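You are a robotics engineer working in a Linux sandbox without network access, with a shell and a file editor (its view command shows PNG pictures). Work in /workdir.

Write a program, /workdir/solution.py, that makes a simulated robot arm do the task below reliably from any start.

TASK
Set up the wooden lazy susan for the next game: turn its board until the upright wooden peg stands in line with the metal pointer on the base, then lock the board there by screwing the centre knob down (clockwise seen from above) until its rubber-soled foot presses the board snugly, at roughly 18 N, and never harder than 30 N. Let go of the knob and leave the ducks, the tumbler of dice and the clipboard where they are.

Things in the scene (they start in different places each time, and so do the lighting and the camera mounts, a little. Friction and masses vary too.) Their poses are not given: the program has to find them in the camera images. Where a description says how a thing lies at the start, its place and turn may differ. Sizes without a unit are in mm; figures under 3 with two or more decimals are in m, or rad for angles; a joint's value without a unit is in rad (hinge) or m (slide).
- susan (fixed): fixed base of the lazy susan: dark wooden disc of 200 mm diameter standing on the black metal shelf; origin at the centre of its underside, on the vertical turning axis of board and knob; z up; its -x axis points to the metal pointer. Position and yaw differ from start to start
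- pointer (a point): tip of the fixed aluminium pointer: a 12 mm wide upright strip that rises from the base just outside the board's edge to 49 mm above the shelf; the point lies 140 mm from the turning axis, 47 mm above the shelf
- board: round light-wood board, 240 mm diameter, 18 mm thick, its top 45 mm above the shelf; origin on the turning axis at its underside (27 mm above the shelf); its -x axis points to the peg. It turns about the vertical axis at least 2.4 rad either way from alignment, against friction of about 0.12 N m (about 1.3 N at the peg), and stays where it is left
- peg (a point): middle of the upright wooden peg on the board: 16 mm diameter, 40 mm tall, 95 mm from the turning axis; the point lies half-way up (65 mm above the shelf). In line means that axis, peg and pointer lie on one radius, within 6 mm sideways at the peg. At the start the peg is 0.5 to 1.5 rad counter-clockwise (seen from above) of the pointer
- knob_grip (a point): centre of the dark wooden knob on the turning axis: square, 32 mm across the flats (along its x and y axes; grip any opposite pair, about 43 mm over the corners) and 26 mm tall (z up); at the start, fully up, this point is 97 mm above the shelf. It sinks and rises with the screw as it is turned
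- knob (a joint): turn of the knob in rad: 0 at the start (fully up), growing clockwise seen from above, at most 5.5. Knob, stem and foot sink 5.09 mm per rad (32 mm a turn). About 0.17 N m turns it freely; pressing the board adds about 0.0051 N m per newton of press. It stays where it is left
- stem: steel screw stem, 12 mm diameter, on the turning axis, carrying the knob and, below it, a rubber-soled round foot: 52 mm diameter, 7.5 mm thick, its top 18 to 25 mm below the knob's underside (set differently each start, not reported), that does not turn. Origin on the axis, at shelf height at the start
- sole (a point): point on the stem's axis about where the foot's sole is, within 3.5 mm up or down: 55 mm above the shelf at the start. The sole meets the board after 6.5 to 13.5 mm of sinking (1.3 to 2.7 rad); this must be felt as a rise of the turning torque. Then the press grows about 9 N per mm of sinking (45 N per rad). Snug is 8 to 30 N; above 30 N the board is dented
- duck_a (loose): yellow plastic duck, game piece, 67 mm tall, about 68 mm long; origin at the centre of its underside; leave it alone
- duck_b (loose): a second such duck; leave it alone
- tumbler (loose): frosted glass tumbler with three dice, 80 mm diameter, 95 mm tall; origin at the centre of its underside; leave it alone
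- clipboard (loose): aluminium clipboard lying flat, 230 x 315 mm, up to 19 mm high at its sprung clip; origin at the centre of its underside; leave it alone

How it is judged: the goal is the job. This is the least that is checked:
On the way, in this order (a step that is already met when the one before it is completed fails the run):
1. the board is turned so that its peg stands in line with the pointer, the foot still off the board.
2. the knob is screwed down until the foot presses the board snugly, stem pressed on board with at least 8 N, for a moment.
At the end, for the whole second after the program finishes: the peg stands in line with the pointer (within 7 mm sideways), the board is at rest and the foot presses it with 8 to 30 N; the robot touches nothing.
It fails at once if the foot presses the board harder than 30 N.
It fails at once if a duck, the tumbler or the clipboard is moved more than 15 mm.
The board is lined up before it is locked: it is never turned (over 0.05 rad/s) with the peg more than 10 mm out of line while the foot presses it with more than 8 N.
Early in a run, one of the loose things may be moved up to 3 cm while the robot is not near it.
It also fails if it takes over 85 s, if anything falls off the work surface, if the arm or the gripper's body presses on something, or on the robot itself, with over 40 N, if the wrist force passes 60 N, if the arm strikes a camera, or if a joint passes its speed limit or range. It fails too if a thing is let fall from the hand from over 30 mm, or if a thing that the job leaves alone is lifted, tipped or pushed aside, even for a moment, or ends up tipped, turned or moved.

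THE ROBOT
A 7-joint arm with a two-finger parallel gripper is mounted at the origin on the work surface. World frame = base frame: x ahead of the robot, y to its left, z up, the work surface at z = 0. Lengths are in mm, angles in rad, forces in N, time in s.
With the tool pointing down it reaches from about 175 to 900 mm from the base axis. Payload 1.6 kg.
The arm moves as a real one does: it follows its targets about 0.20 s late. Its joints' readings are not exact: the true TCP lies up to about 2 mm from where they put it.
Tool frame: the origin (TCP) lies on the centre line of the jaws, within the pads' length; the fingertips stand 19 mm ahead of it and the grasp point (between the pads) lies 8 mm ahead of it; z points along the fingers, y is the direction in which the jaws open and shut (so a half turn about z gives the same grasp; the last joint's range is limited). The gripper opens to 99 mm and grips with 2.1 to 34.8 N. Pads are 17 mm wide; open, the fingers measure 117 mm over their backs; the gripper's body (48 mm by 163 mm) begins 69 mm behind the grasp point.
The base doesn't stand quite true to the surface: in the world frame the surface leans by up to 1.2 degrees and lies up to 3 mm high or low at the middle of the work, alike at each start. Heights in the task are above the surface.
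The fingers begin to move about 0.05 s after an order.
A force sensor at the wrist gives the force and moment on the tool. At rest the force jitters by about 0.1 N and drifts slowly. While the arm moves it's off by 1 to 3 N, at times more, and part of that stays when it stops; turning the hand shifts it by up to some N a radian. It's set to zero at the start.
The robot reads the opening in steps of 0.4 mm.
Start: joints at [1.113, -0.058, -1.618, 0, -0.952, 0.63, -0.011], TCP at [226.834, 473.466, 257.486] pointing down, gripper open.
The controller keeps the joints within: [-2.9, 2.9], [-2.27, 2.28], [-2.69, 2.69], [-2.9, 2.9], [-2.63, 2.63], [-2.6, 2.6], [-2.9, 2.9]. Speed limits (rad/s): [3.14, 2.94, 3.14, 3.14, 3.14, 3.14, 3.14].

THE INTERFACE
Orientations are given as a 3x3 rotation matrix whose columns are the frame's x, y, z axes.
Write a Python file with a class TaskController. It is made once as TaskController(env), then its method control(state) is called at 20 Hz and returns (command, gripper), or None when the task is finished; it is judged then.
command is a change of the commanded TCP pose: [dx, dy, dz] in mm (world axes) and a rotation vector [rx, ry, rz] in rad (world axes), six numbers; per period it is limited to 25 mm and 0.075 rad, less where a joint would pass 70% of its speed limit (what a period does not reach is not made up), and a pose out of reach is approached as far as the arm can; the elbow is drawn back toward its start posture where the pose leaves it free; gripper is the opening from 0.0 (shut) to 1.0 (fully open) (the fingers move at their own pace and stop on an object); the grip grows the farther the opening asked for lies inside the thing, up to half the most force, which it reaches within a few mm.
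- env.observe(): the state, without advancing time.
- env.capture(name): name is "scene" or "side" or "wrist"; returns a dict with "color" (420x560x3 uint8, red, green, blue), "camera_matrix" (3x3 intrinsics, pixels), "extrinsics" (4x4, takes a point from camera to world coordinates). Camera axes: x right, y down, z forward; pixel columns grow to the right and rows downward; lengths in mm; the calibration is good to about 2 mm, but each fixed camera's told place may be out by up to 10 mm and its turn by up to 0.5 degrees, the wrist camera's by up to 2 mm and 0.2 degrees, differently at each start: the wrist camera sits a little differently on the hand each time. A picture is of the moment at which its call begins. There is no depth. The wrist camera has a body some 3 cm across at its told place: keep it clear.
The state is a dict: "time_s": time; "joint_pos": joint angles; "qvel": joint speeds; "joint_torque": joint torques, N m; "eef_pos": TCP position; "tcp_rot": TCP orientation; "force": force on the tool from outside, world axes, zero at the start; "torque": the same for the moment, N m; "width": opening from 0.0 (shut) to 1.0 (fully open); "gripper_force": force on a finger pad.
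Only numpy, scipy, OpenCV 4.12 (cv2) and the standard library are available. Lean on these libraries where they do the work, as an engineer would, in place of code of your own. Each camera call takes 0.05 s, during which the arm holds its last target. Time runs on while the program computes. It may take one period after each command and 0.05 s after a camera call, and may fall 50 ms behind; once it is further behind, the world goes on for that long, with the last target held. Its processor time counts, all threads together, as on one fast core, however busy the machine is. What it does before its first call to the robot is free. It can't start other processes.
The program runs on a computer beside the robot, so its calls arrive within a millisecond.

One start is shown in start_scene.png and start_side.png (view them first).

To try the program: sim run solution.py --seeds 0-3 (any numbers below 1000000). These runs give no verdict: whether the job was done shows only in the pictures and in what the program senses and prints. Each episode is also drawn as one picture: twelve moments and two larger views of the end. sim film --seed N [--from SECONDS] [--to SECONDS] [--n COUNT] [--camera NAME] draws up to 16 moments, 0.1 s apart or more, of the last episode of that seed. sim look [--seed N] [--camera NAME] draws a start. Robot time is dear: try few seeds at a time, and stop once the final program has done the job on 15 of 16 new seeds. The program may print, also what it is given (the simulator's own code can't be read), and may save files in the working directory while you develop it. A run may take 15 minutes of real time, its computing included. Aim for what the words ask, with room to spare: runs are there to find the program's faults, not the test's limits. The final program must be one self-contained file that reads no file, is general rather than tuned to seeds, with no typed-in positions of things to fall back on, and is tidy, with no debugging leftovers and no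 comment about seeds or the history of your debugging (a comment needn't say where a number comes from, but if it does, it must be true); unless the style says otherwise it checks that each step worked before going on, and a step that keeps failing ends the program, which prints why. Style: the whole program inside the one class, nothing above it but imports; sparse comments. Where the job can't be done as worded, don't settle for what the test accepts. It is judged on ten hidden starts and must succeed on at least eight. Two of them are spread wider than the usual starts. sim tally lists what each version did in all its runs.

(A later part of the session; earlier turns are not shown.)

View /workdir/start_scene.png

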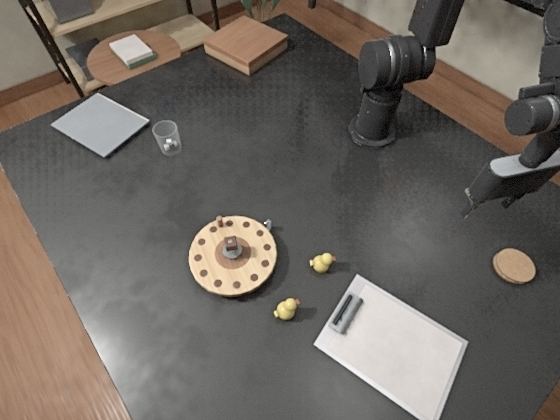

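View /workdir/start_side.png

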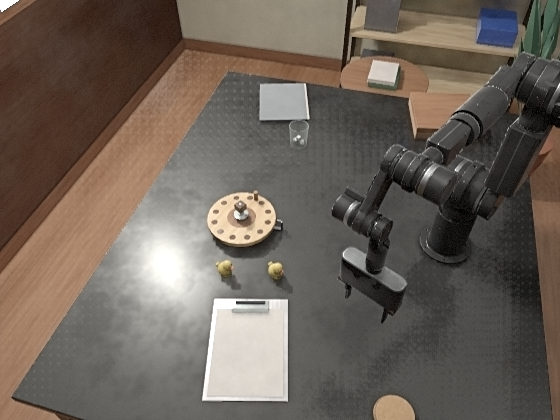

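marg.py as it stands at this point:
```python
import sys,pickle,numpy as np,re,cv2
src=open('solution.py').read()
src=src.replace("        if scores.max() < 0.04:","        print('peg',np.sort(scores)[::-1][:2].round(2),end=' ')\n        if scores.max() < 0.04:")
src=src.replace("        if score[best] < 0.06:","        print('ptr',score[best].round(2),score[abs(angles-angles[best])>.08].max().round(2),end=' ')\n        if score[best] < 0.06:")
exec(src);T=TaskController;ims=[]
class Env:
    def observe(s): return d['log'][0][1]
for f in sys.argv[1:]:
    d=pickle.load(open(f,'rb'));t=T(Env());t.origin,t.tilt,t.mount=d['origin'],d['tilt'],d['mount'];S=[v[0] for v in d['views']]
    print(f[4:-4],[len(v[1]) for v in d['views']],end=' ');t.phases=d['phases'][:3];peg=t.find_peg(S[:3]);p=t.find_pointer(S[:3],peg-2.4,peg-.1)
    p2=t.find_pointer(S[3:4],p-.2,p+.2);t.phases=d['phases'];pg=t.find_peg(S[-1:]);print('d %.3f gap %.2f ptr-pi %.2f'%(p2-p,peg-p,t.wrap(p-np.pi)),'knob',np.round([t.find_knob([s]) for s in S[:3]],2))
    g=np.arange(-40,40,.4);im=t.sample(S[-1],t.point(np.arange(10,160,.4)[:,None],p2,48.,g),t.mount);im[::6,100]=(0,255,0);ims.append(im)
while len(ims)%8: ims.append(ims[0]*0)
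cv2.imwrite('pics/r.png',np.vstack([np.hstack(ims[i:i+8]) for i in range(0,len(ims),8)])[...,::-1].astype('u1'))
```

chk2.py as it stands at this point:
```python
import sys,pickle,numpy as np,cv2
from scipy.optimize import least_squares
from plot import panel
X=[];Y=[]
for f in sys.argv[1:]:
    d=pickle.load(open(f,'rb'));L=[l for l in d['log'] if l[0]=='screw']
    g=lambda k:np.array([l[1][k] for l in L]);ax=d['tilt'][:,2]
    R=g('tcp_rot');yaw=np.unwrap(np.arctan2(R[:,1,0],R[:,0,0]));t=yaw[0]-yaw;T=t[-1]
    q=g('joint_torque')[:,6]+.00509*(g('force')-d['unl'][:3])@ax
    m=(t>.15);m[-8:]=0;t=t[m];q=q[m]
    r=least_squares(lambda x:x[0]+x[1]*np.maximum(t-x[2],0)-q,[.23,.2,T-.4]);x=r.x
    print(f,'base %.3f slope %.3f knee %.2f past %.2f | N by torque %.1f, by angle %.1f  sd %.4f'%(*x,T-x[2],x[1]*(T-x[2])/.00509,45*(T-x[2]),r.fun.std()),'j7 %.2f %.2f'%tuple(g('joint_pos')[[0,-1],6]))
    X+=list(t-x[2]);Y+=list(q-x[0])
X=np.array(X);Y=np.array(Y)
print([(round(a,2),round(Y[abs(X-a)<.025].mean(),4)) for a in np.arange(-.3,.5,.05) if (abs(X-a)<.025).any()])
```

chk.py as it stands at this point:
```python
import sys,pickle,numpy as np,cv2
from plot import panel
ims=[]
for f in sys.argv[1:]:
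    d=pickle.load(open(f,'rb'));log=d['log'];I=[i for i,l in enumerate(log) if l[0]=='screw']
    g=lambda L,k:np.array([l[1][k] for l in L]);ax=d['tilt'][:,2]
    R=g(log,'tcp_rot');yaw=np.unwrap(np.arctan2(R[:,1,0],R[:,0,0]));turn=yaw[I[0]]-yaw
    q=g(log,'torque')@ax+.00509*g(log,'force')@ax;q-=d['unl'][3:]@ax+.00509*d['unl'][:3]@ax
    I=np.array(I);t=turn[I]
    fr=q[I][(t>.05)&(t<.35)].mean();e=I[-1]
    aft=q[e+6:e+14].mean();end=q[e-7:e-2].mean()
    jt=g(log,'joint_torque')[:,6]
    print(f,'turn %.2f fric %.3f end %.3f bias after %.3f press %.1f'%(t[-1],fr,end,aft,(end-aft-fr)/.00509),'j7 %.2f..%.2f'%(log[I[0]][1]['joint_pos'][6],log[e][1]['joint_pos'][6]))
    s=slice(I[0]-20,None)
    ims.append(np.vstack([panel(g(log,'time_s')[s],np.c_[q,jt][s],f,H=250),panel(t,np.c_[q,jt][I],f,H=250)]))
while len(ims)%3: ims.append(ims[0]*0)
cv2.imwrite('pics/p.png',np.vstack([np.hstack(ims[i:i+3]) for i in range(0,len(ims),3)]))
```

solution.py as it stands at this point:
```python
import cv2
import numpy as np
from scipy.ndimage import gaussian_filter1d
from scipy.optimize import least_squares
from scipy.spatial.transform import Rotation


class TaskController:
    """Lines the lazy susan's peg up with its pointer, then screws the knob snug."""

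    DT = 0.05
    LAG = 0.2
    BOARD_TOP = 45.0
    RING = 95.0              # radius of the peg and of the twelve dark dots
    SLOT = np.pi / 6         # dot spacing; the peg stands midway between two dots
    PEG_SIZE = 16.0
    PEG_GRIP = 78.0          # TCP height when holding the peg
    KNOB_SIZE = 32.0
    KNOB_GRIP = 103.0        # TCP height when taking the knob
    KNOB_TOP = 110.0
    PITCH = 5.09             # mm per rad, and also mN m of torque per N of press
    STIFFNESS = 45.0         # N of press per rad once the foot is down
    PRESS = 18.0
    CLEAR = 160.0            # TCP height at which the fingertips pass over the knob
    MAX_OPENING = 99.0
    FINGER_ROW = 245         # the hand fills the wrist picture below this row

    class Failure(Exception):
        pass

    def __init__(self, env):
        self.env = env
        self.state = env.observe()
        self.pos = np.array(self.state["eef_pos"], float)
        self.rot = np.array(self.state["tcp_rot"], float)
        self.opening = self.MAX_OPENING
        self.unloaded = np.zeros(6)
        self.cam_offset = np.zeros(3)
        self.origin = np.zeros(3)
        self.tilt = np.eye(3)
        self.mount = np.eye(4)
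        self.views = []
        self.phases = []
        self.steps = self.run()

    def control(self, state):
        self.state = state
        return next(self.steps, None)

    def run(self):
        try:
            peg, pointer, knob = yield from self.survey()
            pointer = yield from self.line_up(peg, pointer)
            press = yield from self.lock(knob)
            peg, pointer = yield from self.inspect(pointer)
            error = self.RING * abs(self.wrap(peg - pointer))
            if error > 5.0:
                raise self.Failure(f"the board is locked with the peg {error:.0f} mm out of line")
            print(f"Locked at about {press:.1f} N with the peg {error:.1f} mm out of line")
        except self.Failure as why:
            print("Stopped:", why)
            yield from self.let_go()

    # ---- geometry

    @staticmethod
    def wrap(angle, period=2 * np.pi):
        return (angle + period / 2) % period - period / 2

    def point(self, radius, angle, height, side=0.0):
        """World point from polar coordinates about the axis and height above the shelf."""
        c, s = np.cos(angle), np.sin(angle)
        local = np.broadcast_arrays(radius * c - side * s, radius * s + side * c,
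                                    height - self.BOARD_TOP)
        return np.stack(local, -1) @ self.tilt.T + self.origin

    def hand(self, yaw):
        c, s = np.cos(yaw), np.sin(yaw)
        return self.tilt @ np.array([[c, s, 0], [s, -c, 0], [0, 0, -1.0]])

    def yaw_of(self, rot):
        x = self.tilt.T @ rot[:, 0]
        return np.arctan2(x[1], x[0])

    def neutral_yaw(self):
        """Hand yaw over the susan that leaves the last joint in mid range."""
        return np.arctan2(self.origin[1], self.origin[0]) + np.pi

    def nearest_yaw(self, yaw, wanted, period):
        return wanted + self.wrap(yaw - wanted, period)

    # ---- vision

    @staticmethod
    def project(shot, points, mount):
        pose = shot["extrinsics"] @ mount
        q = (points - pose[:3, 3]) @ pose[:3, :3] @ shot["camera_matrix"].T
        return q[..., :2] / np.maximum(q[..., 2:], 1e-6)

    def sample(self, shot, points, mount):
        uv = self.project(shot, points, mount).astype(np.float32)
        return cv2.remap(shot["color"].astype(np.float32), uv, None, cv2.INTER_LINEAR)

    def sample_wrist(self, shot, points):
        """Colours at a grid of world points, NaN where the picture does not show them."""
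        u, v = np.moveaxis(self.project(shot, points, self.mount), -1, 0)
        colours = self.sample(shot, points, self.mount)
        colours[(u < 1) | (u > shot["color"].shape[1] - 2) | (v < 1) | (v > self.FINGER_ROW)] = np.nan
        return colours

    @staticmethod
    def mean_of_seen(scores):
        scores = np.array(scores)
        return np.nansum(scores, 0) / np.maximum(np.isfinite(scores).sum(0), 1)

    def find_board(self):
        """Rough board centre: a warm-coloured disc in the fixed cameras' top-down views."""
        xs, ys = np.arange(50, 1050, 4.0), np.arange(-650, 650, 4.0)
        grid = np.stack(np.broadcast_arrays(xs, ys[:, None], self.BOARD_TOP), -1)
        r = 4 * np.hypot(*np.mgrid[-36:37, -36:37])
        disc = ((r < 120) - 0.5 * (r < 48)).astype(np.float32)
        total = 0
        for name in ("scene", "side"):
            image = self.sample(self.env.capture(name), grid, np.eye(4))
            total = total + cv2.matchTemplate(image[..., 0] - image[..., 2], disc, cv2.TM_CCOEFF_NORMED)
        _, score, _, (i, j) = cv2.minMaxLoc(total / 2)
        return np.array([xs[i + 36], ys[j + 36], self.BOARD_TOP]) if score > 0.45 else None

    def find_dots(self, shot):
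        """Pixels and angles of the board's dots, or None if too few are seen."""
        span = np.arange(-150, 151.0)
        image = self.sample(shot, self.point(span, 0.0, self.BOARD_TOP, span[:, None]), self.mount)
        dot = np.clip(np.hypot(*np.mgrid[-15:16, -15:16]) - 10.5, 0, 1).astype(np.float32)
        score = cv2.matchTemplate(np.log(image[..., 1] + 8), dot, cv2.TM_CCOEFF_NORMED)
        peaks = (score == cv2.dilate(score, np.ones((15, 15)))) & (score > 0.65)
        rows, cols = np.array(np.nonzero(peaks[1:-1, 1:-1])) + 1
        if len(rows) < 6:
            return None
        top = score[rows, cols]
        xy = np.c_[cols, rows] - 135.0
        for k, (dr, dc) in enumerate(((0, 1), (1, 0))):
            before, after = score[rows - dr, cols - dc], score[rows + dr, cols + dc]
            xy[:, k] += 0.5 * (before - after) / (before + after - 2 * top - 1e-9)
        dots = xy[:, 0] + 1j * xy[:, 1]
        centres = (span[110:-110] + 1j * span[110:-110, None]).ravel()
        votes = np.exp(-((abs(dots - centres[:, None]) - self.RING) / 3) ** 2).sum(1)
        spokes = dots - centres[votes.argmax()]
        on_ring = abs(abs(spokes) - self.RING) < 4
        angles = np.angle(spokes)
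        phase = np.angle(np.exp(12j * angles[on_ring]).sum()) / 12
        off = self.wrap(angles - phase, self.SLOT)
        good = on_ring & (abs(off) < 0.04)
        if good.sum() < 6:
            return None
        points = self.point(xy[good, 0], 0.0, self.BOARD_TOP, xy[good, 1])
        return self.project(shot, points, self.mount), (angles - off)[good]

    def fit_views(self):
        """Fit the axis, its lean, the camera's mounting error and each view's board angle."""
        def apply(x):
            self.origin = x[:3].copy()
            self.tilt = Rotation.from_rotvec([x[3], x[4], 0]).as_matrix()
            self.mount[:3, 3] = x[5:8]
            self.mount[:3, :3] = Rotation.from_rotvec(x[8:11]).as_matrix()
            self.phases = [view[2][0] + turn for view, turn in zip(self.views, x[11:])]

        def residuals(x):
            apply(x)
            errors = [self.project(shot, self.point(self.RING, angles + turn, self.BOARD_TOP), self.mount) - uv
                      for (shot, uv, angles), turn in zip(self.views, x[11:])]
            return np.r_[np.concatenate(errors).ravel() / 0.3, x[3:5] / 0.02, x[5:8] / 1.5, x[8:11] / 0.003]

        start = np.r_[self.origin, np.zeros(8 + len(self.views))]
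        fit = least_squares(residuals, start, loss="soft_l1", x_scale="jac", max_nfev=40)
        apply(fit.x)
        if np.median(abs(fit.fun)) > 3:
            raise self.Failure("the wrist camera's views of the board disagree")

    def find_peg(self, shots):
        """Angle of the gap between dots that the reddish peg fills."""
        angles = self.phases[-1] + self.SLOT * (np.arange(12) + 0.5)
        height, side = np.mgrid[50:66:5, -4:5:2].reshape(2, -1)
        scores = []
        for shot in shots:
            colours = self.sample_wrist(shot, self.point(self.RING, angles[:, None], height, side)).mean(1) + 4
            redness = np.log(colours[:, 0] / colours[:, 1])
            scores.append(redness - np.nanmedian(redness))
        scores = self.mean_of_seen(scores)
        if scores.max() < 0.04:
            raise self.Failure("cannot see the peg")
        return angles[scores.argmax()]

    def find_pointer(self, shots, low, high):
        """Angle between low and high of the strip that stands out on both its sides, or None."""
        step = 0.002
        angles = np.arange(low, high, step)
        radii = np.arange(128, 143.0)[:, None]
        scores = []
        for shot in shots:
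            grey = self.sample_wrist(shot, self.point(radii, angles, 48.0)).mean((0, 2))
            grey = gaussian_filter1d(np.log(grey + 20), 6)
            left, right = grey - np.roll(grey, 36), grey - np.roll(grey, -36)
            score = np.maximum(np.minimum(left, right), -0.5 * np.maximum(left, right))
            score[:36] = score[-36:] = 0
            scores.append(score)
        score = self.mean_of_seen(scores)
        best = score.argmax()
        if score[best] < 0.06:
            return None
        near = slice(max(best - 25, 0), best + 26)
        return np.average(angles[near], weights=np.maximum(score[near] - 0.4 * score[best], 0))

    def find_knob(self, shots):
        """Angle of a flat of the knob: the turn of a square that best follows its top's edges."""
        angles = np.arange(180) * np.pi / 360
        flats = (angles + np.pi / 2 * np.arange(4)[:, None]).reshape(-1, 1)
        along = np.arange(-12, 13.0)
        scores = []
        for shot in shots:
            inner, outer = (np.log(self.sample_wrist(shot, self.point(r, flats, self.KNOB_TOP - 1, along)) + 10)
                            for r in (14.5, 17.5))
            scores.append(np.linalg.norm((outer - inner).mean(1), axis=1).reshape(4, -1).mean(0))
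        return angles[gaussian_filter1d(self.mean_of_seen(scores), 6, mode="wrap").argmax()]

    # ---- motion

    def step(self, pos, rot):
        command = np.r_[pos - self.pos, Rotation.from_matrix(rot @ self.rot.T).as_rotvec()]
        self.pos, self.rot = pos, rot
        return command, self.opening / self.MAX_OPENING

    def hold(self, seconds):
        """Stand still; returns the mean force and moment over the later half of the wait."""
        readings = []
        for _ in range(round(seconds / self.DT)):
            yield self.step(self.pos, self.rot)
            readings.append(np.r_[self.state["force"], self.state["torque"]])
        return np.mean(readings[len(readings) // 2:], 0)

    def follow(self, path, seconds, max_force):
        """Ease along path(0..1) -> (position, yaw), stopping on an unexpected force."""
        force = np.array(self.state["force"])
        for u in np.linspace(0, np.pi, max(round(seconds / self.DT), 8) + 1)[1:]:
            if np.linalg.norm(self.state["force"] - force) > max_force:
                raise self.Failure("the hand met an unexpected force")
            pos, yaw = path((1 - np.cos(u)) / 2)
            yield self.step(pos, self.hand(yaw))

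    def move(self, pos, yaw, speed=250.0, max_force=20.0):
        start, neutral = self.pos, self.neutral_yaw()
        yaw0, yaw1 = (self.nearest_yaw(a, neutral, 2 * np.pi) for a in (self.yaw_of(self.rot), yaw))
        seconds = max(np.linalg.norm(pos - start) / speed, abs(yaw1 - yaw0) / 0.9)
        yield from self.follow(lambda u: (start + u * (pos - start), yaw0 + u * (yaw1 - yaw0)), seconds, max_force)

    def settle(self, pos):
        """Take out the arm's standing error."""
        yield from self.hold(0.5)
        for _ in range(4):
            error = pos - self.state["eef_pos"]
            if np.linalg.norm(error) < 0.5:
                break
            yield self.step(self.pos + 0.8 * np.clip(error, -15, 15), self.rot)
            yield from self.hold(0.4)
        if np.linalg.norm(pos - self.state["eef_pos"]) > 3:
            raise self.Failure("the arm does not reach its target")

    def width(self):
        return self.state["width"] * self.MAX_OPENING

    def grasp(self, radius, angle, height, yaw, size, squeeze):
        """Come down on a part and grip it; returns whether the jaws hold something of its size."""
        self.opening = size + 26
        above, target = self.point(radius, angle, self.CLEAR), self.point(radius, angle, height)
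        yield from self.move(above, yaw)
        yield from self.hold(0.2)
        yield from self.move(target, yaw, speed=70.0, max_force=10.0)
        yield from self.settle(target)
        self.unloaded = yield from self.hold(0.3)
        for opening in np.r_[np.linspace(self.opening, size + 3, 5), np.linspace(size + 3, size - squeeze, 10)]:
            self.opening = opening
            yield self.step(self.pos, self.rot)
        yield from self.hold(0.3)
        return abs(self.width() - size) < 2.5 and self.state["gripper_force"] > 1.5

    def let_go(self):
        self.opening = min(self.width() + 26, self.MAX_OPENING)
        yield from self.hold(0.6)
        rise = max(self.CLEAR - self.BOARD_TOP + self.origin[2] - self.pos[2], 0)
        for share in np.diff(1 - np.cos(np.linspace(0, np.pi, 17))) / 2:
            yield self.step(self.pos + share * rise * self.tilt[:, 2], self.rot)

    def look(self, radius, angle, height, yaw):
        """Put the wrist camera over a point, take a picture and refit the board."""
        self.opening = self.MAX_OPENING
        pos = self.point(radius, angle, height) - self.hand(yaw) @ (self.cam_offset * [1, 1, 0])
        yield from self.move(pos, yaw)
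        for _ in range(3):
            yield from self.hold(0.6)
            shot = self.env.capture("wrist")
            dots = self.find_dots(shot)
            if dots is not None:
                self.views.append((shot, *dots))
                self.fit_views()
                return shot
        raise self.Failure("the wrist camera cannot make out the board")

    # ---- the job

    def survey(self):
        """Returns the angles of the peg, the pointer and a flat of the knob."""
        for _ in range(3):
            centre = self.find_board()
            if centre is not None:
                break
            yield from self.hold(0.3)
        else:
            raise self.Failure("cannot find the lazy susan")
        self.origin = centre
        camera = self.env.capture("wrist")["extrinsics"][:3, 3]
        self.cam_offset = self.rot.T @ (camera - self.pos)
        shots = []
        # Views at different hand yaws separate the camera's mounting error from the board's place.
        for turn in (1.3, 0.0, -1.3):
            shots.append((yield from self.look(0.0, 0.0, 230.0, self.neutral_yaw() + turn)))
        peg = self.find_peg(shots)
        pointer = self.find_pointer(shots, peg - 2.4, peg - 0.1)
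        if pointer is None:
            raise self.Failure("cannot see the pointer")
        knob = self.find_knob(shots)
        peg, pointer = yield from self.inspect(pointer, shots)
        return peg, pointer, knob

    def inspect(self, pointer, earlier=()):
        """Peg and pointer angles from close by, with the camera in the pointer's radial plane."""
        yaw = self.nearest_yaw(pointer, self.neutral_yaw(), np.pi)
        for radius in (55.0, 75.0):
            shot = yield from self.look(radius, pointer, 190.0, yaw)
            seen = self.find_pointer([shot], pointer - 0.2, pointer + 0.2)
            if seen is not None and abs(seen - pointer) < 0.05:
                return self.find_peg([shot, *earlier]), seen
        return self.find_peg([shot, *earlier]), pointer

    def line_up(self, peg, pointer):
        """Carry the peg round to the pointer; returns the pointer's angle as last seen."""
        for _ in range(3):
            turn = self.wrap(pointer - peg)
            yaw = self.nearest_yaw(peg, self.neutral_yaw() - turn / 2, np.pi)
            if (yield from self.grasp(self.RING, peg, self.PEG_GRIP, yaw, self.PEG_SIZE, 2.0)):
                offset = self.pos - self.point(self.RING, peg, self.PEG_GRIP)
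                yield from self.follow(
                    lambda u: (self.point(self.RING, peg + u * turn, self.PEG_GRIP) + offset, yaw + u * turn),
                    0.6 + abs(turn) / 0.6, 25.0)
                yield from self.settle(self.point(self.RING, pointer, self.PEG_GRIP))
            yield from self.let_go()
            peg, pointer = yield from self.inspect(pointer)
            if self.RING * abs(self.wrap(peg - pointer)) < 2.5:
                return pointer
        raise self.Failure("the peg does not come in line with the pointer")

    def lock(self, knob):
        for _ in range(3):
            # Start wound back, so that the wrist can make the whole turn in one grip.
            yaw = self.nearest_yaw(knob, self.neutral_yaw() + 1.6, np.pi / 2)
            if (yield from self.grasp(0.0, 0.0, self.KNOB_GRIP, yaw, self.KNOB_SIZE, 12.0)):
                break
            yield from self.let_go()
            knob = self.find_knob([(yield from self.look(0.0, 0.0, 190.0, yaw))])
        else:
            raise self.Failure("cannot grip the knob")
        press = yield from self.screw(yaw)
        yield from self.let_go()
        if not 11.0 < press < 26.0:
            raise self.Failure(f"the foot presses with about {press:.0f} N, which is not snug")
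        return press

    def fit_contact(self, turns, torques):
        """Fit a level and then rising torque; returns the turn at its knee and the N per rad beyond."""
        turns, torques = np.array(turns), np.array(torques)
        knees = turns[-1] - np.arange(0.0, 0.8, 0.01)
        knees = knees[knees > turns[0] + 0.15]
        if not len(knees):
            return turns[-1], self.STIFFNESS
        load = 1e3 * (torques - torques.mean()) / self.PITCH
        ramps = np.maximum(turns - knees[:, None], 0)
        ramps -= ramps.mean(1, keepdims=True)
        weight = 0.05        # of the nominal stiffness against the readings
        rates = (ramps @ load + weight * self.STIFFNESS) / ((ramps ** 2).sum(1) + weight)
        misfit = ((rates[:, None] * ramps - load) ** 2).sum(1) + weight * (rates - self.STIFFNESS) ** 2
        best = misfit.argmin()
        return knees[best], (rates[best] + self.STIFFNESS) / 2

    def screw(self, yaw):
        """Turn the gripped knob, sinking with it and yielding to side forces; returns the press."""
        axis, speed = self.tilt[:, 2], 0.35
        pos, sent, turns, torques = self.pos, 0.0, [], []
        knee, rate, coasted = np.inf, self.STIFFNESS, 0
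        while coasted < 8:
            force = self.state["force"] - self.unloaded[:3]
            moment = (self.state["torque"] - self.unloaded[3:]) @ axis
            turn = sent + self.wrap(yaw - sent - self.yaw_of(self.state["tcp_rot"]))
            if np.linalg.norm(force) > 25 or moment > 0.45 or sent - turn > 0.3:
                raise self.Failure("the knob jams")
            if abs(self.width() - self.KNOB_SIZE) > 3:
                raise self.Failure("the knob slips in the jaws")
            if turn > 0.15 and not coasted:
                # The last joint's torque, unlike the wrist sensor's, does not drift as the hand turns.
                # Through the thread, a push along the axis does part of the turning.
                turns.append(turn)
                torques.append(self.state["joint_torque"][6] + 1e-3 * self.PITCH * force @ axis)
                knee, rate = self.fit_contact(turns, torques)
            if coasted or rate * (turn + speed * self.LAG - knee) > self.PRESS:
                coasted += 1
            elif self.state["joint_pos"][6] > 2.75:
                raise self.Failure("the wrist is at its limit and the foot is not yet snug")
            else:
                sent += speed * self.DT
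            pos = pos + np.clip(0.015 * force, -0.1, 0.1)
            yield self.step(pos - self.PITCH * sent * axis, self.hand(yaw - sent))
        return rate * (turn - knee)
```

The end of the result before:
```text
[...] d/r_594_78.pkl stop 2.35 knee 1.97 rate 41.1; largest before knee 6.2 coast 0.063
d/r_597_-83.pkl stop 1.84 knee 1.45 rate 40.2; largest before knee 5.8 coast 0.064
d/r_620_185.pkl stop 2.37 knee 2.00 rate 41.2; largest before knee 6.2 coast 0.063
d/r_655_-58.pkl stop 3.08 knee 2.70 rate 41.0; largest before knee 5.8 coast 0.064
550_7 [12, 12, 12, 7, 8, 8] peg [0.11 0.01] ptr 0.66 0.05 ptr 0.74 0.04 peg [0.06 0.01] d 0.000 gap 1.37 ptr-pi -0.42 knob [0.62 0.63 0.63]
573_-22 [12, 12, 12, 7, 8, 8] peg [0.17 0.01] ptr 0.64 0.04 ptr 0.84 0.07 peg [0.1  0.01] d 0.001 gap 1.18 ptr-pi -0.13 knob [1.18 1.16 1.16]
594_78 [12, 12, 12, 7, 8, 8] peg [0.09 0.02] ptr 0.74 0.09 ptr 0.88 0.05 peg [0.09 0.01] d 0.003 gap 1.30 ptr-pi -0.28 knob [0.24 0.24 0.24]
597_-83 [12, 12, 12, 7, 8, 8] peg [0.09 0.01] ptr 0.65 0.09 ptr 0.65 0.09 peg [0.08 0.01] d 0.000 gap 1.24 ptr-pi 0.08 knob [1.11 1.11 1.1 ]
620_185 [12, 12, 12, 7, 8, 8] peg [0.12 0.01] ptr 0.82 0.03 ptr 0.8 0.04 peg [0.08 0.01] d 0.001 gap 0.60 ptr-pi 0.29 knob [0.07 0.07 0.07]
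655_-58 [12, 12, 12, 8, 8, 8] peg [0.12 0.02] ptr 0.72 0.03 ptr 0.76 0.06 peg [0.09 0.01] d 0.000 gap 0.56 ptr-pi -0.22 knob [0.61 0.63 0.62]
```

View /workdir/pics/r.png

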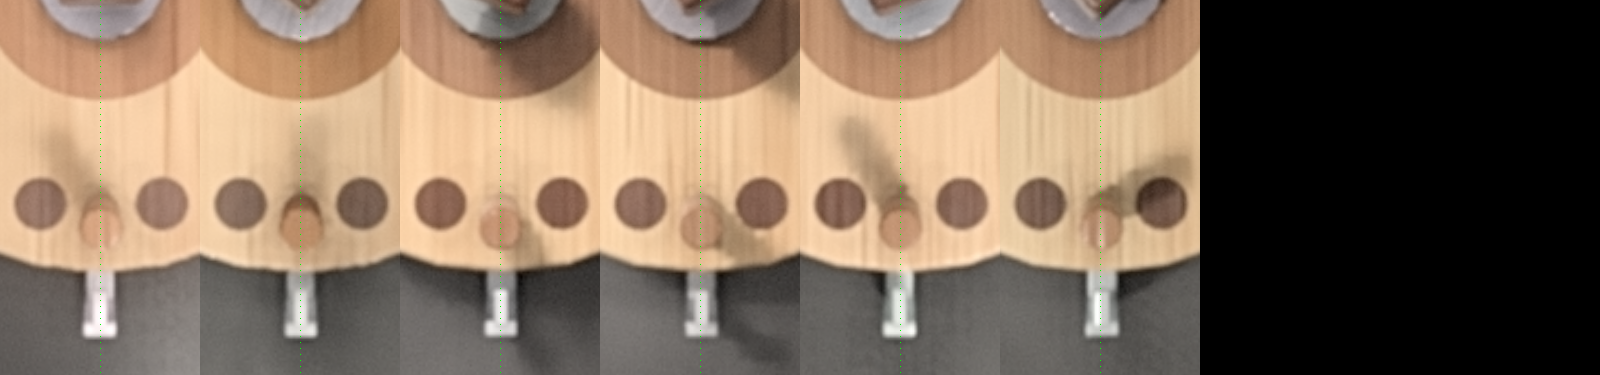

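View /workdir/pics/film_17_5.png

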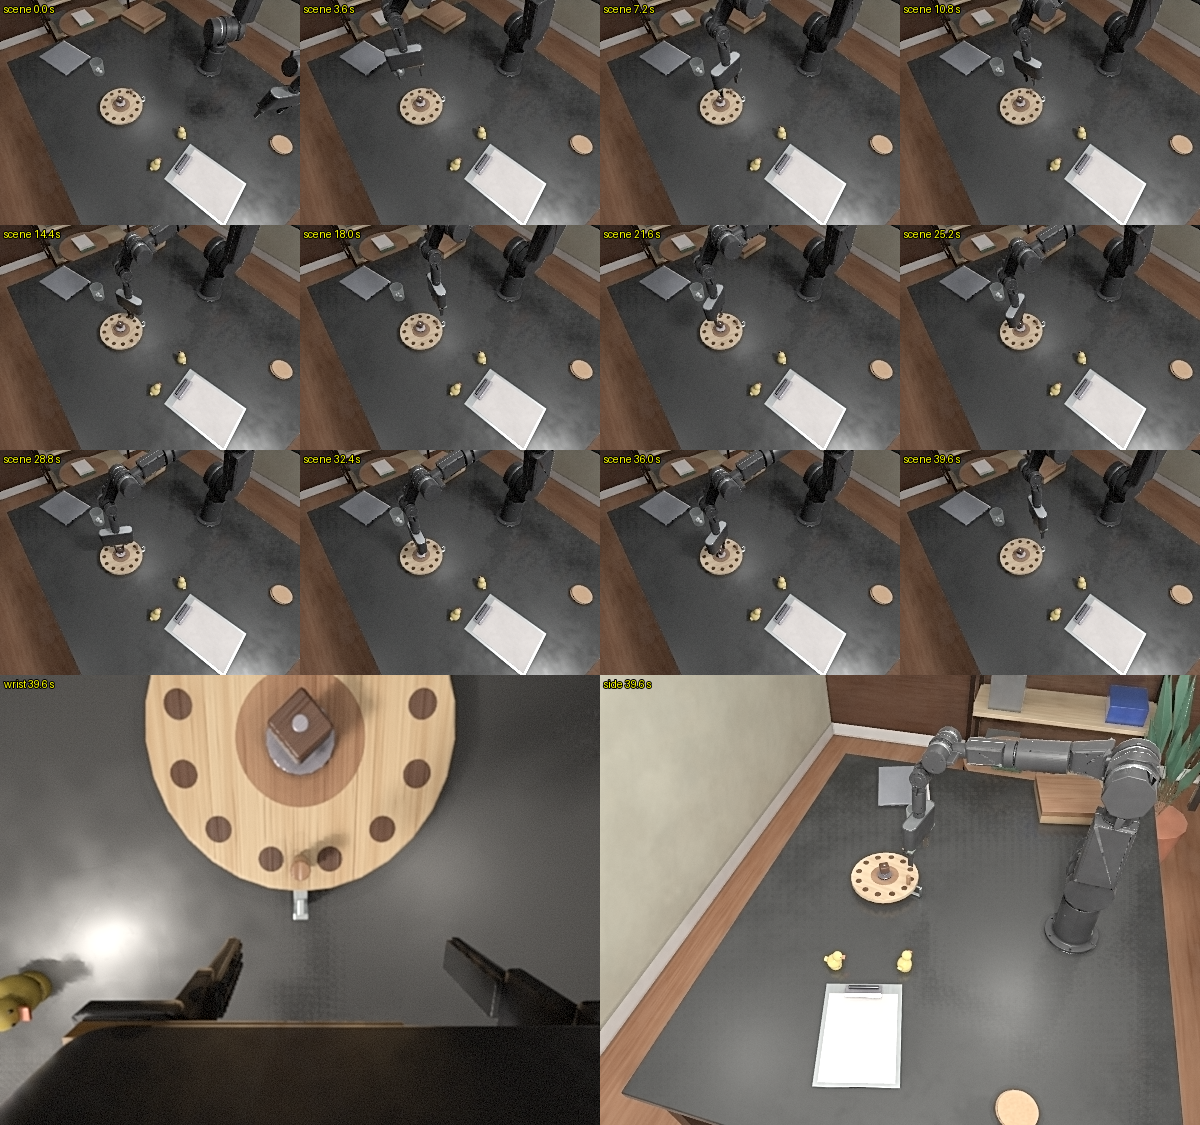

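```bash
cd /workdir; cat > pg.py <<'E'
import sys,pickle,numpy as np,glob
from solution import TaskController as T
class Env:
    def observe(s): return d['log'][0][1]
out={}
for f in glob.glob('d/r_*'):
    d=pickle.load(open(f,'rb'));t=T(Env());t.origin,t.tilt,t.mount=d['origin'],d['tilt'],d['mount']
    for i,v in enumerate(d['views']):
        t.phases=d['phases'][:i+1];p=t.find_peg([v[0]]);an=p+t.SLOT*np.arange(12)
        for h in((50,66),(55,76),(60,81),(65,86)):
            height,side=np.mgrid[h[0]:h[1]:5,-4:5:2].reshape(2,-1)
            c=np.log(t.sample_wrist(v[0],t.point(95,an[:,None],height,side)).mean(1)+4)
            for n,w in(('rg',(1,-1,0)),('rb',(1,0,-1)),('g',(0,-1,0))):
                s=c@w;s-=np.nanmedian(s);out.setdefault((h,n),[]).append((s[0],np.nanmax(s[1:])))
for k,v in out.items():
    v=np.array(v);print(k,'peg min %.3f med %.3f other max %.3f'%(v[:,0].min(),np.median(v[:,0]),v[:,1].max()))
E
python3 pg.py
```

```text
((50, 66), 'rg') peg min 0.062 med 0.095 other max 0.020
((50, 66), 'rb') peg min 0.060 med 0.137 other max 0.043
((50, 66), 'g') peg min 0.147 med 0.349 other max 0.122
((55, 76), 'rg') peg min 0.057 med 0.094 other max 0.022
((55, 76), 'rb') peg min 0.049 med 0.102 other max 0.051
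((55, 76), 'g') peg min 0.131 med 0.317 other max 0.118
((60, 81), 'rg') peg min 0.051 med 0.089 other max 0.021
((60, 81), 'rb') peg min 0.028 med 0.100 other max 0.047
((60, 81), 'g') peg min 0.098 med 0.313 other max 0.125
((65, 86), 'rg') peg min 0.033 med 0.087 other max 0.021
((65, 86), 'rb') peg min -0.002 med 0.087 other max 0.043
((65, 86), 'g') peg min 0.022 med 0.292 other max 0.135
```

```bash
cd /workdir; python3 - <<'E'
s=open('solution.py').read()
s=s.replace('''            redness = np.log(colours[:, 0] / colours[:, 1])
            scores.append(redness - np.nanmedian(redness))''','''            tone = np.log(colours) @ [1.0, -1.2, 0.0]
            scores.append(tone - np.nanmedian(tone))''').replace("that the reddish peg fills","that the redder, darker peg fills")
s=s.replace("len(rows) < 6","len(rows) < 5").replace("good.sum() < 6","good.sum() < 5")
s=s.replace('''                return self.find_peg([shot, *earlier]), seen
''','''                pointer = seen
                break
''').replace('''        for radius in (55.0, 75.0):
''','''        # If glare hides the pointer from both places, its earlier sighting stands.
        for radius in (55.0, 75.0):
''')
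open('solution.py','w').write(s)
E
python3 marg.py d/r_* | cut -c1-110; mkdir -p old; mv d/r_* old; cat solution.py wrap.txt > dev.py; sim run dev.py --seeds 100-107 | grep -v drawn; python3 chk2.py d/r_* | grep -v '^\['; python3 chk.py d/r_*; python3 marg.py d/r_*
```

View /workdir/pics/r.png

```text
550_7 [12, 12, 12, 7, 8, 8] peg [0.19 0.01] ptr 0.66 0.05 ptr 0.74 0.04 peg [0.1  0.03] d 0.000 gap 1.37 ptr-p
573_-22 [12, 12, 12, 7, 8, 8] peg [0.3  0.02] ptr 0.64 0.04 ptr 0.84 0.07 peg [0.16 0.03] d 0.001 gap 1.18 ptr
594_78 [12, 12, 12, 7, 8, 8] peg [0.15 0.03] ptr 0.74 0.09 ptr 0.88 0.05 peg [0.15 0.01] d 0.003 gap 1.30 ptr-
597_-83 [12, 12, 12, 7, 8, 8] peg [0.16 0.01] ptr 0.65 0.09 ptr 0.65 0.09 peg [0.15 0.02] d 0.000 gap 1.24 ptr
620_185 [12, 12, 12, 7, 8, 8] peg [0.24 0.02] ptr 0.82 0.03 ptr 0.8 0.04 peg [0.14 0.03] d 0.001 gap 0.60 ptr-
655_-58 [12, 12, 12, 8, 8, 8] peg [0.22 0.03] ptr 0.72 0.03 ptr 0.76 0.06 peg [0.15 0.03] d 0.000 gap 0.56 ptr
seed 100: ran (36.0 s)
  peaks (forces smoothed over 0.04 s; joint_speed as a share of its limit): {'wrist_N': 4.75, 'joint_speed': 0.5}
  printed:
    Locked at about 17.8 N with the peg 0.1 mm out of line
    /workdir/d/r_638_-81.pkl
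seed 101: ran (37.9 s)
  peaks (forces smoothed over 0.04 s; joint_speed as a share of its limit): {'wrist_N': 3.61, 'joint_speed': 0.49}
  printed:
    Locked at about 18.5 N with the peg 0.4 mm out of line
    /workdir/d/r_685_-59.pkl
seed 102: ran (36.6 s)
  peaks (forces smoothed over 0.04 s; joint_speed as a share of its limit): {'wrist_N': 6.51, 'joint_speed': 0.48}
  printed:
    Locked at about 18.4 N with the peg 0.1 mm out of line
    /workdir/d/r_668_-32.pkl
seed 103: ran (41.15 s)
  peaks (forces smoothed over 0.04 s; joint_speed as a share of its limit): {'wrist_N': 16.74, 'joint_speed': 0.5}
  printed:
    Locked at about 18.1 N with the peg 0.5 mm out of line
    /workdir/d/r_682_-132.pkl
seed 104: ran (38.1 s)
  peaks (forces smoothed over 0.04 s; joint_speed as a share of its limit): {'wrist_N': 5.49, 'joint_speed': 0.5}
  printed:
    Locked at about 18.0 N with the peg 0.1 mm out of line
    /workdir/d/r_697_102.pkl
seed 105: ran (34.95 s)
  peaks (forces smoothed over 0.04 s; joint_speed as a share of its limit): {'wrist_N': 5.57, 'joint_speed': 0.49}
  printed:
    Locked at about 18.0 N with the peg 0.5 mm out of line
    /workdir/d/r_556_141.pkl
seed 106: ran (33.45 s)
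  peaks (forces smoothed over 0.04 s; joint_speed as a share of its limit): {'wrist_N': 5.45, 'joint_speed': 0.49}
  printed:
    Locked at about 18.3 N with the peg 0.3 mm out of line
    /workdir/d/r_593_23.pkl
seed 107: ran (38.5 s)
  peaks (forces smoothed over 0.04 s; joint_speed as a share of its limit): {'wrist_N': 5.42, 'joint_speed': 0.51}
  printed:
    Locked at about 17.7 N with the peg 0.3 mm out of line
    /workdir/d/r_611_-94.pkl
8 run
d/r_556_141.pkl base 0.230 slope 0.192 knee 1.75 past 0.43 | N by torque 16.4, by angle 19.5  sd 0.0067 j7 -1.40 0.79
d/r_593_23.pkl base 0.229 slope 0.193 knee 1.41 past 0.44 | N by torque 16.7, by angle 19.9  sd 0.0071 j7 -1.00 0.86
d/r_611_-94.pkl base 0.231 slope 0.203 knee 2.47 past 0.42 | N by torque 16.7, by angle 18.9  sd 0.0062 j7 -1.17 1.72
d/r_638_-81.pkl base 0.229 slope 0.213 knee 1.62 past 0.41 | N by torque 17.1, by angle 18.4  sd 0.0073 j7 -1.89 0.14
d/r_668_-32.pkl base 0.228 slope 0.176 knee 1.64 past 0.46 | N by torque 15.9, by angle 20.7  sd 0.0073 j7 -1.53 0.57
d/r_682_-132.pkl base 0.230 slope 0.175 knee 1.92 past 0.46 | N by torque 15.7, by angle 20.6  sd 0.0067 j7 -2.38 -0.00
d/r_685_-59.pkl base 0.229 slope 0.211 knee 1.66 past 0.42 | N by torque 17.5, by angle 19.0  sd 0.0065 j7 -1.53 0.55
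d/r_697_102.pkl base 0.227 slope 0.201 knee 2.48 past 0.43 | N by torque 16.9, by angle 19.2  sd 0.0068 j7 -0.91 2.00
d/r_556_141.pkl turn 2.18 fric 0.169 end 0.269 bias after 0.028 press 14.1 j7 -1.40..0.79
d/r_593_23.pkl turn 1.85 fric 0.151 end 0.223 bias after -0.014 press 16.8 j7 -1.00..0.86
d/r_611_-94.pkl turn 2.89 fric 0.174 end 0.243 bias after -0.001 press 13.8 j7 -1.17..1.72
d/r_638_-81.pkl turn 2.03 fric 0.156 end 0.244 bias after 0.002 press 16.8 j7 -1.89..0.14
d/r_668_-32.pkl turn 2.10 fric 0.158 end 0.237 bias after 0.000 press 15.5 j7 -1.53..0.57
d/r_682_-132.pkl turn 2.38 fric 0.161 end 0.275 bias after 0.028 press 16.9 j7 -2.38..-0.00
d/r_685_-59.pkl turn 2.08 fric 0.173 end 0.218 bias after -0.023 press 13.4 j7 -1.53..0.55
d/r_697_102.pkl turn 2.90 fric 0.159 end 0.221 bias after -0.022 press 16.6 j7 -0.91..2.00
556_141 [12, 12, 12, 8, 8, 8] peg [0.16 0.01] ptr 0.61 0.09 ptr 0.68 0.05 peg [0.12 0.01] d 0.001 gap 1.12 ptr-pi 0.00 knob [0.07 0.07 0.08]
593_23 [12, 12, 12, 7, 8, 8] peg [0.18 0.02] ptr 0.73 0.02 ptr 0.67 0.02 peg [0.14 0.01] d -0.001 gap 0.82 ptr-pi -0.04 knob [1.04 1.03 1.04]
611_-94 [12, 12, 12, 7, 8, 8] peg [0.37 0.05] ptr 0.53 0.02 ptr 0.65 0.01 peg [0.21 0.05] d -0.000 gap 0.67 ptr-pi 0.24 knob [1.01 1.02 1.01]
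638_-81 [12, 12, 12, 7, 8, 8] peg [0.21 0.01] ptr 0.6 0.05 ptr 0.67 0.05 peg [0.14 0.02] d -0.000 gap 1.19 ptr-pi -0.46 knob [0.19 0.19 0.18]
668_-32 [12, 12, 12, 6, 8, 8] peg [0.37 0.05] ptr 0.76 0.09 ptr 0.79 0.07 peg [0.2  0.05] d 0.002 gap 1.49 ptr-pi -0.20 knob [1.47 1.47 1.47]
682_-132 [12, 12, 12, 7, 8, 8] peg [0.23 0.06] ptr 0.78 0.03 ptr 0.74 0.03 peg [0.2  0.01] d -0.001 gap 1.21 ptr-pi 0.36 knob [0.62 0.61 0.61]
685_-59 [12, 12, 12, 7, 8, 8] peg [0.25 0.02] ptr 0.75 0.04 ptr 0.73 0.04 peg [0.15 0.09] d 0.002 gap 1.47 ptr-pi 0.10 knob [1.43 1.44 1.44]
697_102 [12, 12, 12, 7, 8, 8] peg [0.24 0.07] ptr 0.71 0.03 ptr 0.67 0.03 peg [0.17 0.02] d -0.000 gap 1.14 ptr-pi -0.37 knob [1.05 1.05 1.06]
```

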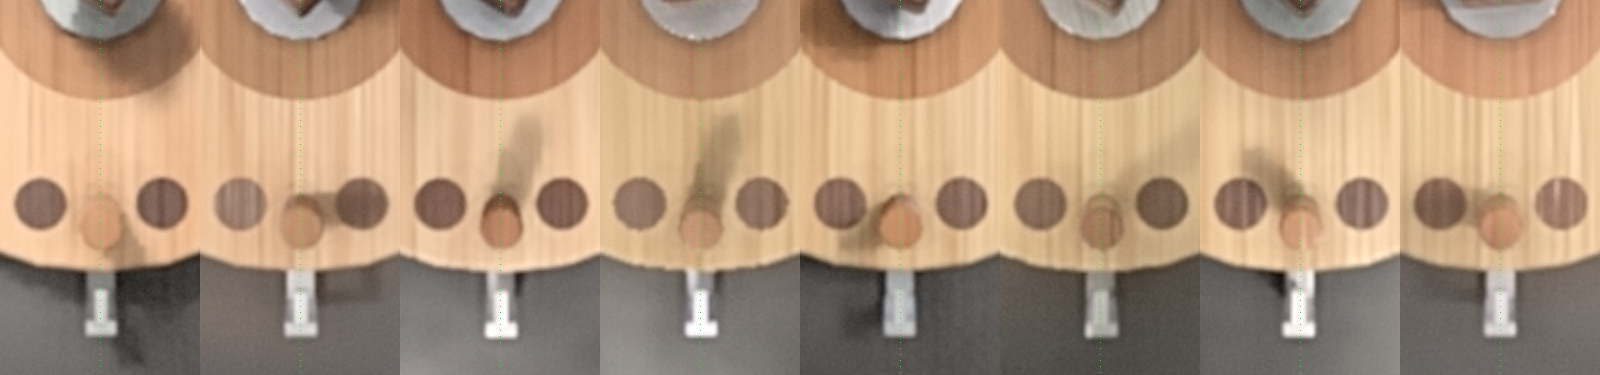

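```bash
cd /workdir; python3 plot.py d/r_682_-132.pkl d/r_668_-32.pkl; python3 -c "
import pickle,numpy as np
np.set_printoptions(precision=2,suppress=True,linewidth=200)
d=pickle.load(open('d/r_682_-132.pkl','rb'))
for l in d['log'][230:460:4]:
    s=l[1];p=(s['eef_pos']-d['origin'])@d['tilt'];print(l[0],round(s['time_s'],2),np.array([np.hypot(*p[:2]),np.arctan2(p[1],p[0]),p[2]+45]),s['eef_pos']-l[2],s['force'],round(s['width']*99,1),round(s['gripper_force'],1),s['joint_pos'])
"
```

View /workdir/pics/p.png

```text
line 11.85 [ 93.5   -2.06 172.45] [-26.73   7.57   7.47] [-0.28 -0.51 -0.44] 42.0 0.0 [-0.34  0.35 -1.35  0.   -0.77  0.65 -1.41]
line 12.05 [ 91.9   -1.82 165.74] [-18.54   5.03   4.67] [ 0.23 -0.87 -0.92] 42.0 0.0 [-0.33  0.41 -1.29  0.   -0.75  0.68 -1.65]
line 12.25 [ 93.96  -1.65 161.02] [-6.88  1.47  1.  ] [ 0.15 -0.16  0.11] 42.0 0.0 [-0.33  0.45 -1.25  0.   -0.74  0.69 -1.82]
line 12.45 [ 95.18  -1.59 159.46] [-1.42 -0.05 -0.11] [0.41 0.58 0.25] 42.0 0.0 [-0.33  0.47 -1.23  0.   -0.73  0.7  -1.88]
line 12.65 [ 94.93  -1.58 160.3 ] [-0.26  0.2   9.55] [-0.11  0.29 -0.1 ] 42.0 0.0 [-0.33  0.47 -1.23  0.   -0.73  0.7  -1.89]
line 12.85 [ 94.96  -1.57 153.93] [ 0.52  0.19 21.26] [-0.03  0.48  0.13] 42.0 0.0 [-0.33  0.48 -1.23  0.   -0.73  0.69 -1.89]
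line 13.05 [ 94.72  -1.58 136.26] [-0.08  0.42 25.67] [-0.15  0.85 -0.19] 42.0 0.0 [-0.33  0.49 -1.25  0.   -0.72  0.67 -1.89]
line 13.25 [ 94.66  -1.58 114.84] [-0.2   0.46 23.89] [0.08 0.19 0.22] 42.0 0.0 [-0.33  0.51 -1.27  0.   -0.71  0.65 -1.89]
line 13.45 [94.61 -1.58 94.96] [-0.21  0.47 15.5 ] [-0.25 -0.09 -0.23] 42.0 0.0 [-0.33  0.53 -1.28  0.   -0.69  0.63 -1.89]
line 13.65 [94.61 -1.58 82.2 ] [-0.1   0.45  4.26] [ 0.05 -0.04 -0.2 ] 42.0 0.0 [-0.33  0.54 -1.29  0.   -0.69  0.62 -1.89]
line 13.85 [94.71 -1.58 79.18] [0.3  0.33 1.24] [ 0.08  0.29 -0.01] 42.0 0.0 [-0.33  0.54 -1.29  0.   -0.68  0.62 -1.89]
line 14.05 [94.8  -1.57 79.05] [0.51 0.25 1.12] [-0.08  0.34 -0.07] 42.0 0.0 [-0.33  0.54 -1.29  0.   -0.68  0.61 -1.89]
line 14.25 [94.78 -1.57 78.46] [0.87 0.46 1.33] [-0.15  0.06 -0.06] 42.0 0.0 [-0.33  0.54 -1.29  0.   -0.68  0.61 -1.89]
line 14.45 [94.65 -1.58 77.69] [0.54 0.59 0.56] [-0.03  0.2   0.11] 42.0 0.0 [-0.33  0.54 -1.29  0.   -0.68  0.61 -1.89]
line 14.65 [94.59 -1.58 77.57] [0.39 0.98 0.19] [-0.19  0.04 -0.09] 42.0 0.0 [-0.33  0.54 -1.29  0.   -0.68  0.61 -1.89]
line 14.85 [94.66 -1.58 77.5 ] [0.09 0.92 0.11] [-0.04  0.27 -0.05] 42.0 0.0 [-0.33  0.54 -1.29  0.   -0.68  0.61 -1.9 ]
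line 15.05 [94.99 -1.58 77.51] [-0.43  0.7  -0.26] [ 0.11  0.12 -0.09] 42.0 0.0 [-0.33  0.54 -1.29  0.   -0.68  0.61 -1.9 ]
line 15.25 [95.31 -1.58 78.05] [0.18 0.37 0.29] [-0.25  0.29  0.12] 42.0 0.0 [-0.33  0.54 -1.29  0.   -0.69  0.61 -1.9 ]
line 15.45 [95.35 -1.58 78.12] [0.26 0.33 0.37] [-0.13  0.12 -0.17] 42.0 0.0 [-0.33  0.54 -1.29  0.   -0.69  0.61 -1.9 ]
line 15.65 [95.35 -1.58 78.18] [0.24 0.33 0.43] [ 0.01  0.1  -0.23] 42.0 0.0 [-0.33  0.54 -1.29  0.   -0.69  0.61 -1.9 ]
line 15.85 [95.33 -1.58 78.2 ] [0.2  0.35 0.44] [-0.05  0.29 -0.05] 42.0 0.0 [-0.33  0.54 -1.29  0.   -0.69  0.61 -1.9 ]
line 16.05 [95.31 -1.58 78.22] [0.18 0.37 0.47] [-0.09  0.13 -0.25] 22.4 0.0 [-0.33  0.54 -1.29  0.   -0.69  0.61 -1.9 ]
line 16.25 [95.31 -1.58 78.22] [0.13 0.37 0.46] [-0.2   0.49 -0.11] 17.7 0.0 [-0.33  0.54 -1.29  0.   -0.69  0.61 -1.9 ]
line 16.45 [95.3  -1.58 78.17] [-0.22  0.39  0.41] [-1.27  0.23  0.94] 15.7 15.6 [-0.33  0.54 -1.29  0.   -0.69  0.61 -1.9 ]
line 16.65 [95.29 -1.58 78.18] [-0.21  0.39  0.42] [-1.28  0.25  0.76] 15.7 17.4 [-0.33  0.54 -1.29  0.   -0.69  0.61 -1.9 ]
line 16.85 [95.3  -1.58 78.18] [0.22 0.38 0.42] [-1.8   0.53  1.09] 15.7 17.4 [-0.33  0.54 -1.29  0.   -0.69  0.61 -1.9 ]
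line 17.05 [95.29 -1.58 78.18] [3.59 0.29 0.46] [-1.84  1.27  1.59] 15.7 17.4 [-0.33  0.54 -1.29  0.   -0.69  0.61 -1.89]
line 17.25 [95.29 -1.6  78.19] [ 7.87 -0.19  0.52] [0.03 0.48 0.87] 15.7 17.4 [-0.33  0.54 -1.3   0.   -0.69  0.61 -1.86]
line 17.45 [95.33 -1.67 78.22] [10.77 -1.32  0.58] [0.24 0.55 0.  ] 15.7 17.4 [-0.34  0.52 -1.32  0.   -0.69  0.6  -1.8 ]
line 17.65 [95.35 -1.76 78.25] [13.26 -3.19  0.63] [0.13 0.11 0.37] 15.7 17.4 [-0.34  0.5  -1.34  0.   -0.7   0.59 -1.72]
line 17.85 [95.38 -1.87 78.3 ] [14.58 -5.61  0.7 ] [-0.55 -0.57 -0.02] 15.7 17.4 [-0.34  0.48 -1.38  0.   -0.7   0.57 -1.6 ]
line 18.05 [95.47 -2.   78.34] [14.58 -8.23  0.73] [0.95 1.49 0.15] 15.7 17.4 [-0.34  0.45 -1.42  0.   -0.71  0.55 -1.47]
line 18.25 [95.49 -2.14 78.39] [ 13.39 -10.41   0.76] [-0.26  0.96 -0.15] 15.7 17.4 [-0.34  0.41 -1.46  0.   -0.72  0.54 -1.32]
line 18.45 [95.51 -2.29 78.45] [ 11.19 -11.66   0.78] [-0.56  0.13  0.4 ] 15.7 17.4 [-0.33  0.38 -1.49  0.   -0.73  0.52 -1.17]
line 18.65 [95.54 -2.43 78.48] [  8.5  -11.67   0.77] [-0.71 -0.16  0.61] 15.7 17.4 [-0.32  0.36 -1.53  0.   -0.74  0.51 -1.03]
line 18.85 [95.57 -2.55 78.51] [  5.83 -10.39   0.76] [-1.52 -0.76  0.57] 15.7 17.4 [-0.31  0.33 -1.55  0.   -0.74  0.5  -0.89]
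line 19.05 [95.57 -2.65 78.55] [ 3.52 -7.99  0.75] [-1.84 -0.79  0.6 ] 15.7 17.4 [-0.3   0.32 -1.58  0.   -0.75  0.49 -0.78]
line 19.25 [95.57 -2.72 78.56] [ 1.65 -4.77  0.74] [-1.47 -0.23  0.99] 15.7 17.4 [-0.29  0.31 -1.59  0.   -0.75  0.49 -0.7 ]
line 19.45 [95.58 -2.76 78.54] [ 0.21 -1.44  0.69] [-2.36 -0.75  2.06] 15.7 17.4 [-0.29  0.3  -1.59  0.   -0.75  0.48 -0.66]
line 19.65 [95.55 -2.78 78.55] [-0.2  -0.29  0.69] [-3.6  -1.53  3.89] 15.7 17.4 [-0.28  0.3  -1.6   0.   -0.75  0.48 -0.64]
line 19.85 [95.54 -2.78 78.53] [-0.28 -0.06  0.67] [-4.37 -1.93  5.18] 15.7 17.4 [-0.28  0.3  -1.6   0.   -0.75  0.48 -0.64]
line 20.05 [95.53 -2.78 78.52] [-0.55 -0.53  1.05] [-5.12 -2.24  5.73] 15.7 17.4 [-0.28  0.3  -1.6   0.   -0.75  0.48 -0.64]
line 20.25 [95.52 -2.78 78.52] [-0.59 -0.42  1.04] [-5.54 -2.63  6.35] 15.7 17.4 [-0.28  0.3  -1.6   0.   -0.75  0.48 -0.64]
line 20.45 [95.53 -2.78 78.5 ] [-0.9  -0.79  1.4 ] [-5.8  -3.11  6.84] 15.7 17.4 [-0.28  0.3  -1.6   0.   -0.75  0.48 -0.64]
line 20.65 [95.5  -2.78 78.52] [-0.92 -0.66  1.41] [-6.68 -3.28  7.7 ] 15.7 17.4 [-0.28  0.3  -1.6   0.   -0.75  0.48 -0.64]
line 20.85 [95.5  -2.78 78.51] [-1.28 -0.89  1.78] [-6.71 -3.18  7.46] 15.7 17.4 [-0.28  0.3  -1.6   0.   -0.75  0.48 -0.64]
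line 21.05 [95.5  -2.78 78.47] [-1.31 -0.79  1.74] [-7.34 -3.61 11.18] 15.7 17.4 [-0.28  0.3  -1.6  -0.   -0.75  0.48 -0.64]
line 21.25 [95.5  -2.78 78.46] [-1.68 -0.95  2.06] [-7.35 -3.74 11.52] 15.7 17.4 [-0.28  0.3  -1.6  -0.   -0.75  0.48 -0.64]
line 21.45 [95.49 -2.78 78.45] [-1.68 -0.93  2.05] [-8.17 -3.9  13.2 ] 15.7 17.4 [-0.28  0.3  -1.6  -0.   -0.75  0.49 -0.64]
line 21.65 [95.48 -2.78 78.44] [-1.67 -0.92  2.04] [-8.65 -3.86 13.88] 15.7 17.4 [-0.28  0.3  -1.6  -0.   -0.75  0.49 -0.64]
line 21.85 [92.45 -2.78 77.67] [ 1.29 -0.18  1.3 ] [-0.31 -0.17 -0.24] 32.2 0.0 [-0.28  0.3  -1.6   0.   -0.75  0.48 -0.64]
line 22.05 [92.85 -2.79 76.55] [0.65 0.41 0.17] [-0.37 -0.24 -0.1 ] 41.6 0.0 [-0.28  0.3  -1.6   0.   -0.75  0.48 -0.64]
line 22.25 [93.01 -2.79 76.54] [0.46 0.48 0.16] [-0.53 -0.47 -0.26] 41.6 0.0 [-0.28  0.3  -1.6   0.   -0.75  0.48 -0.64]
line 22.45 [93.19 -2.79 76.55] [  0.39   0.52 -12.21] [-0.59 -0.48 -0.08] 41.6 0.0 [-0.28  0.3  -1.6   0.   -0.75  0.48 -0.64]
line 22.65 [94.13 -2.8  85.49] [ -0.51   0.81 -33.19] [-0.2  -0.74 -0.26] 41.6 0.0 [-0.28  0.29 -1.59  0.   -0.76  0.49 -0.64]
line 22.85 [ 92.83  -2.79 114.08] [  1.02   0.43 -34.47] [-0.34 -0.41 -0.84] 41.6 0.0 [-0.28  0.26 -1.57  0.   -0.78  0.52 -0.64]
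line 23.05 [ 92.3   -2.79 144.18] [  1.43   0.35 -16.75] [-0.31  0.5   0.6 ] 41.6 0.0 [-0.28  0.23 -1.54  0.   -0.8   0.55 -0.64]
line 23.25 [ 93.06  -2.79 159.32] [  9.94  15.41 -16.09] [ 0.06 -0.16 -0.31] 58.5 0.0 [-0.28  0.22 -1.53  0.   -0.81  0.57 -0.64]
```

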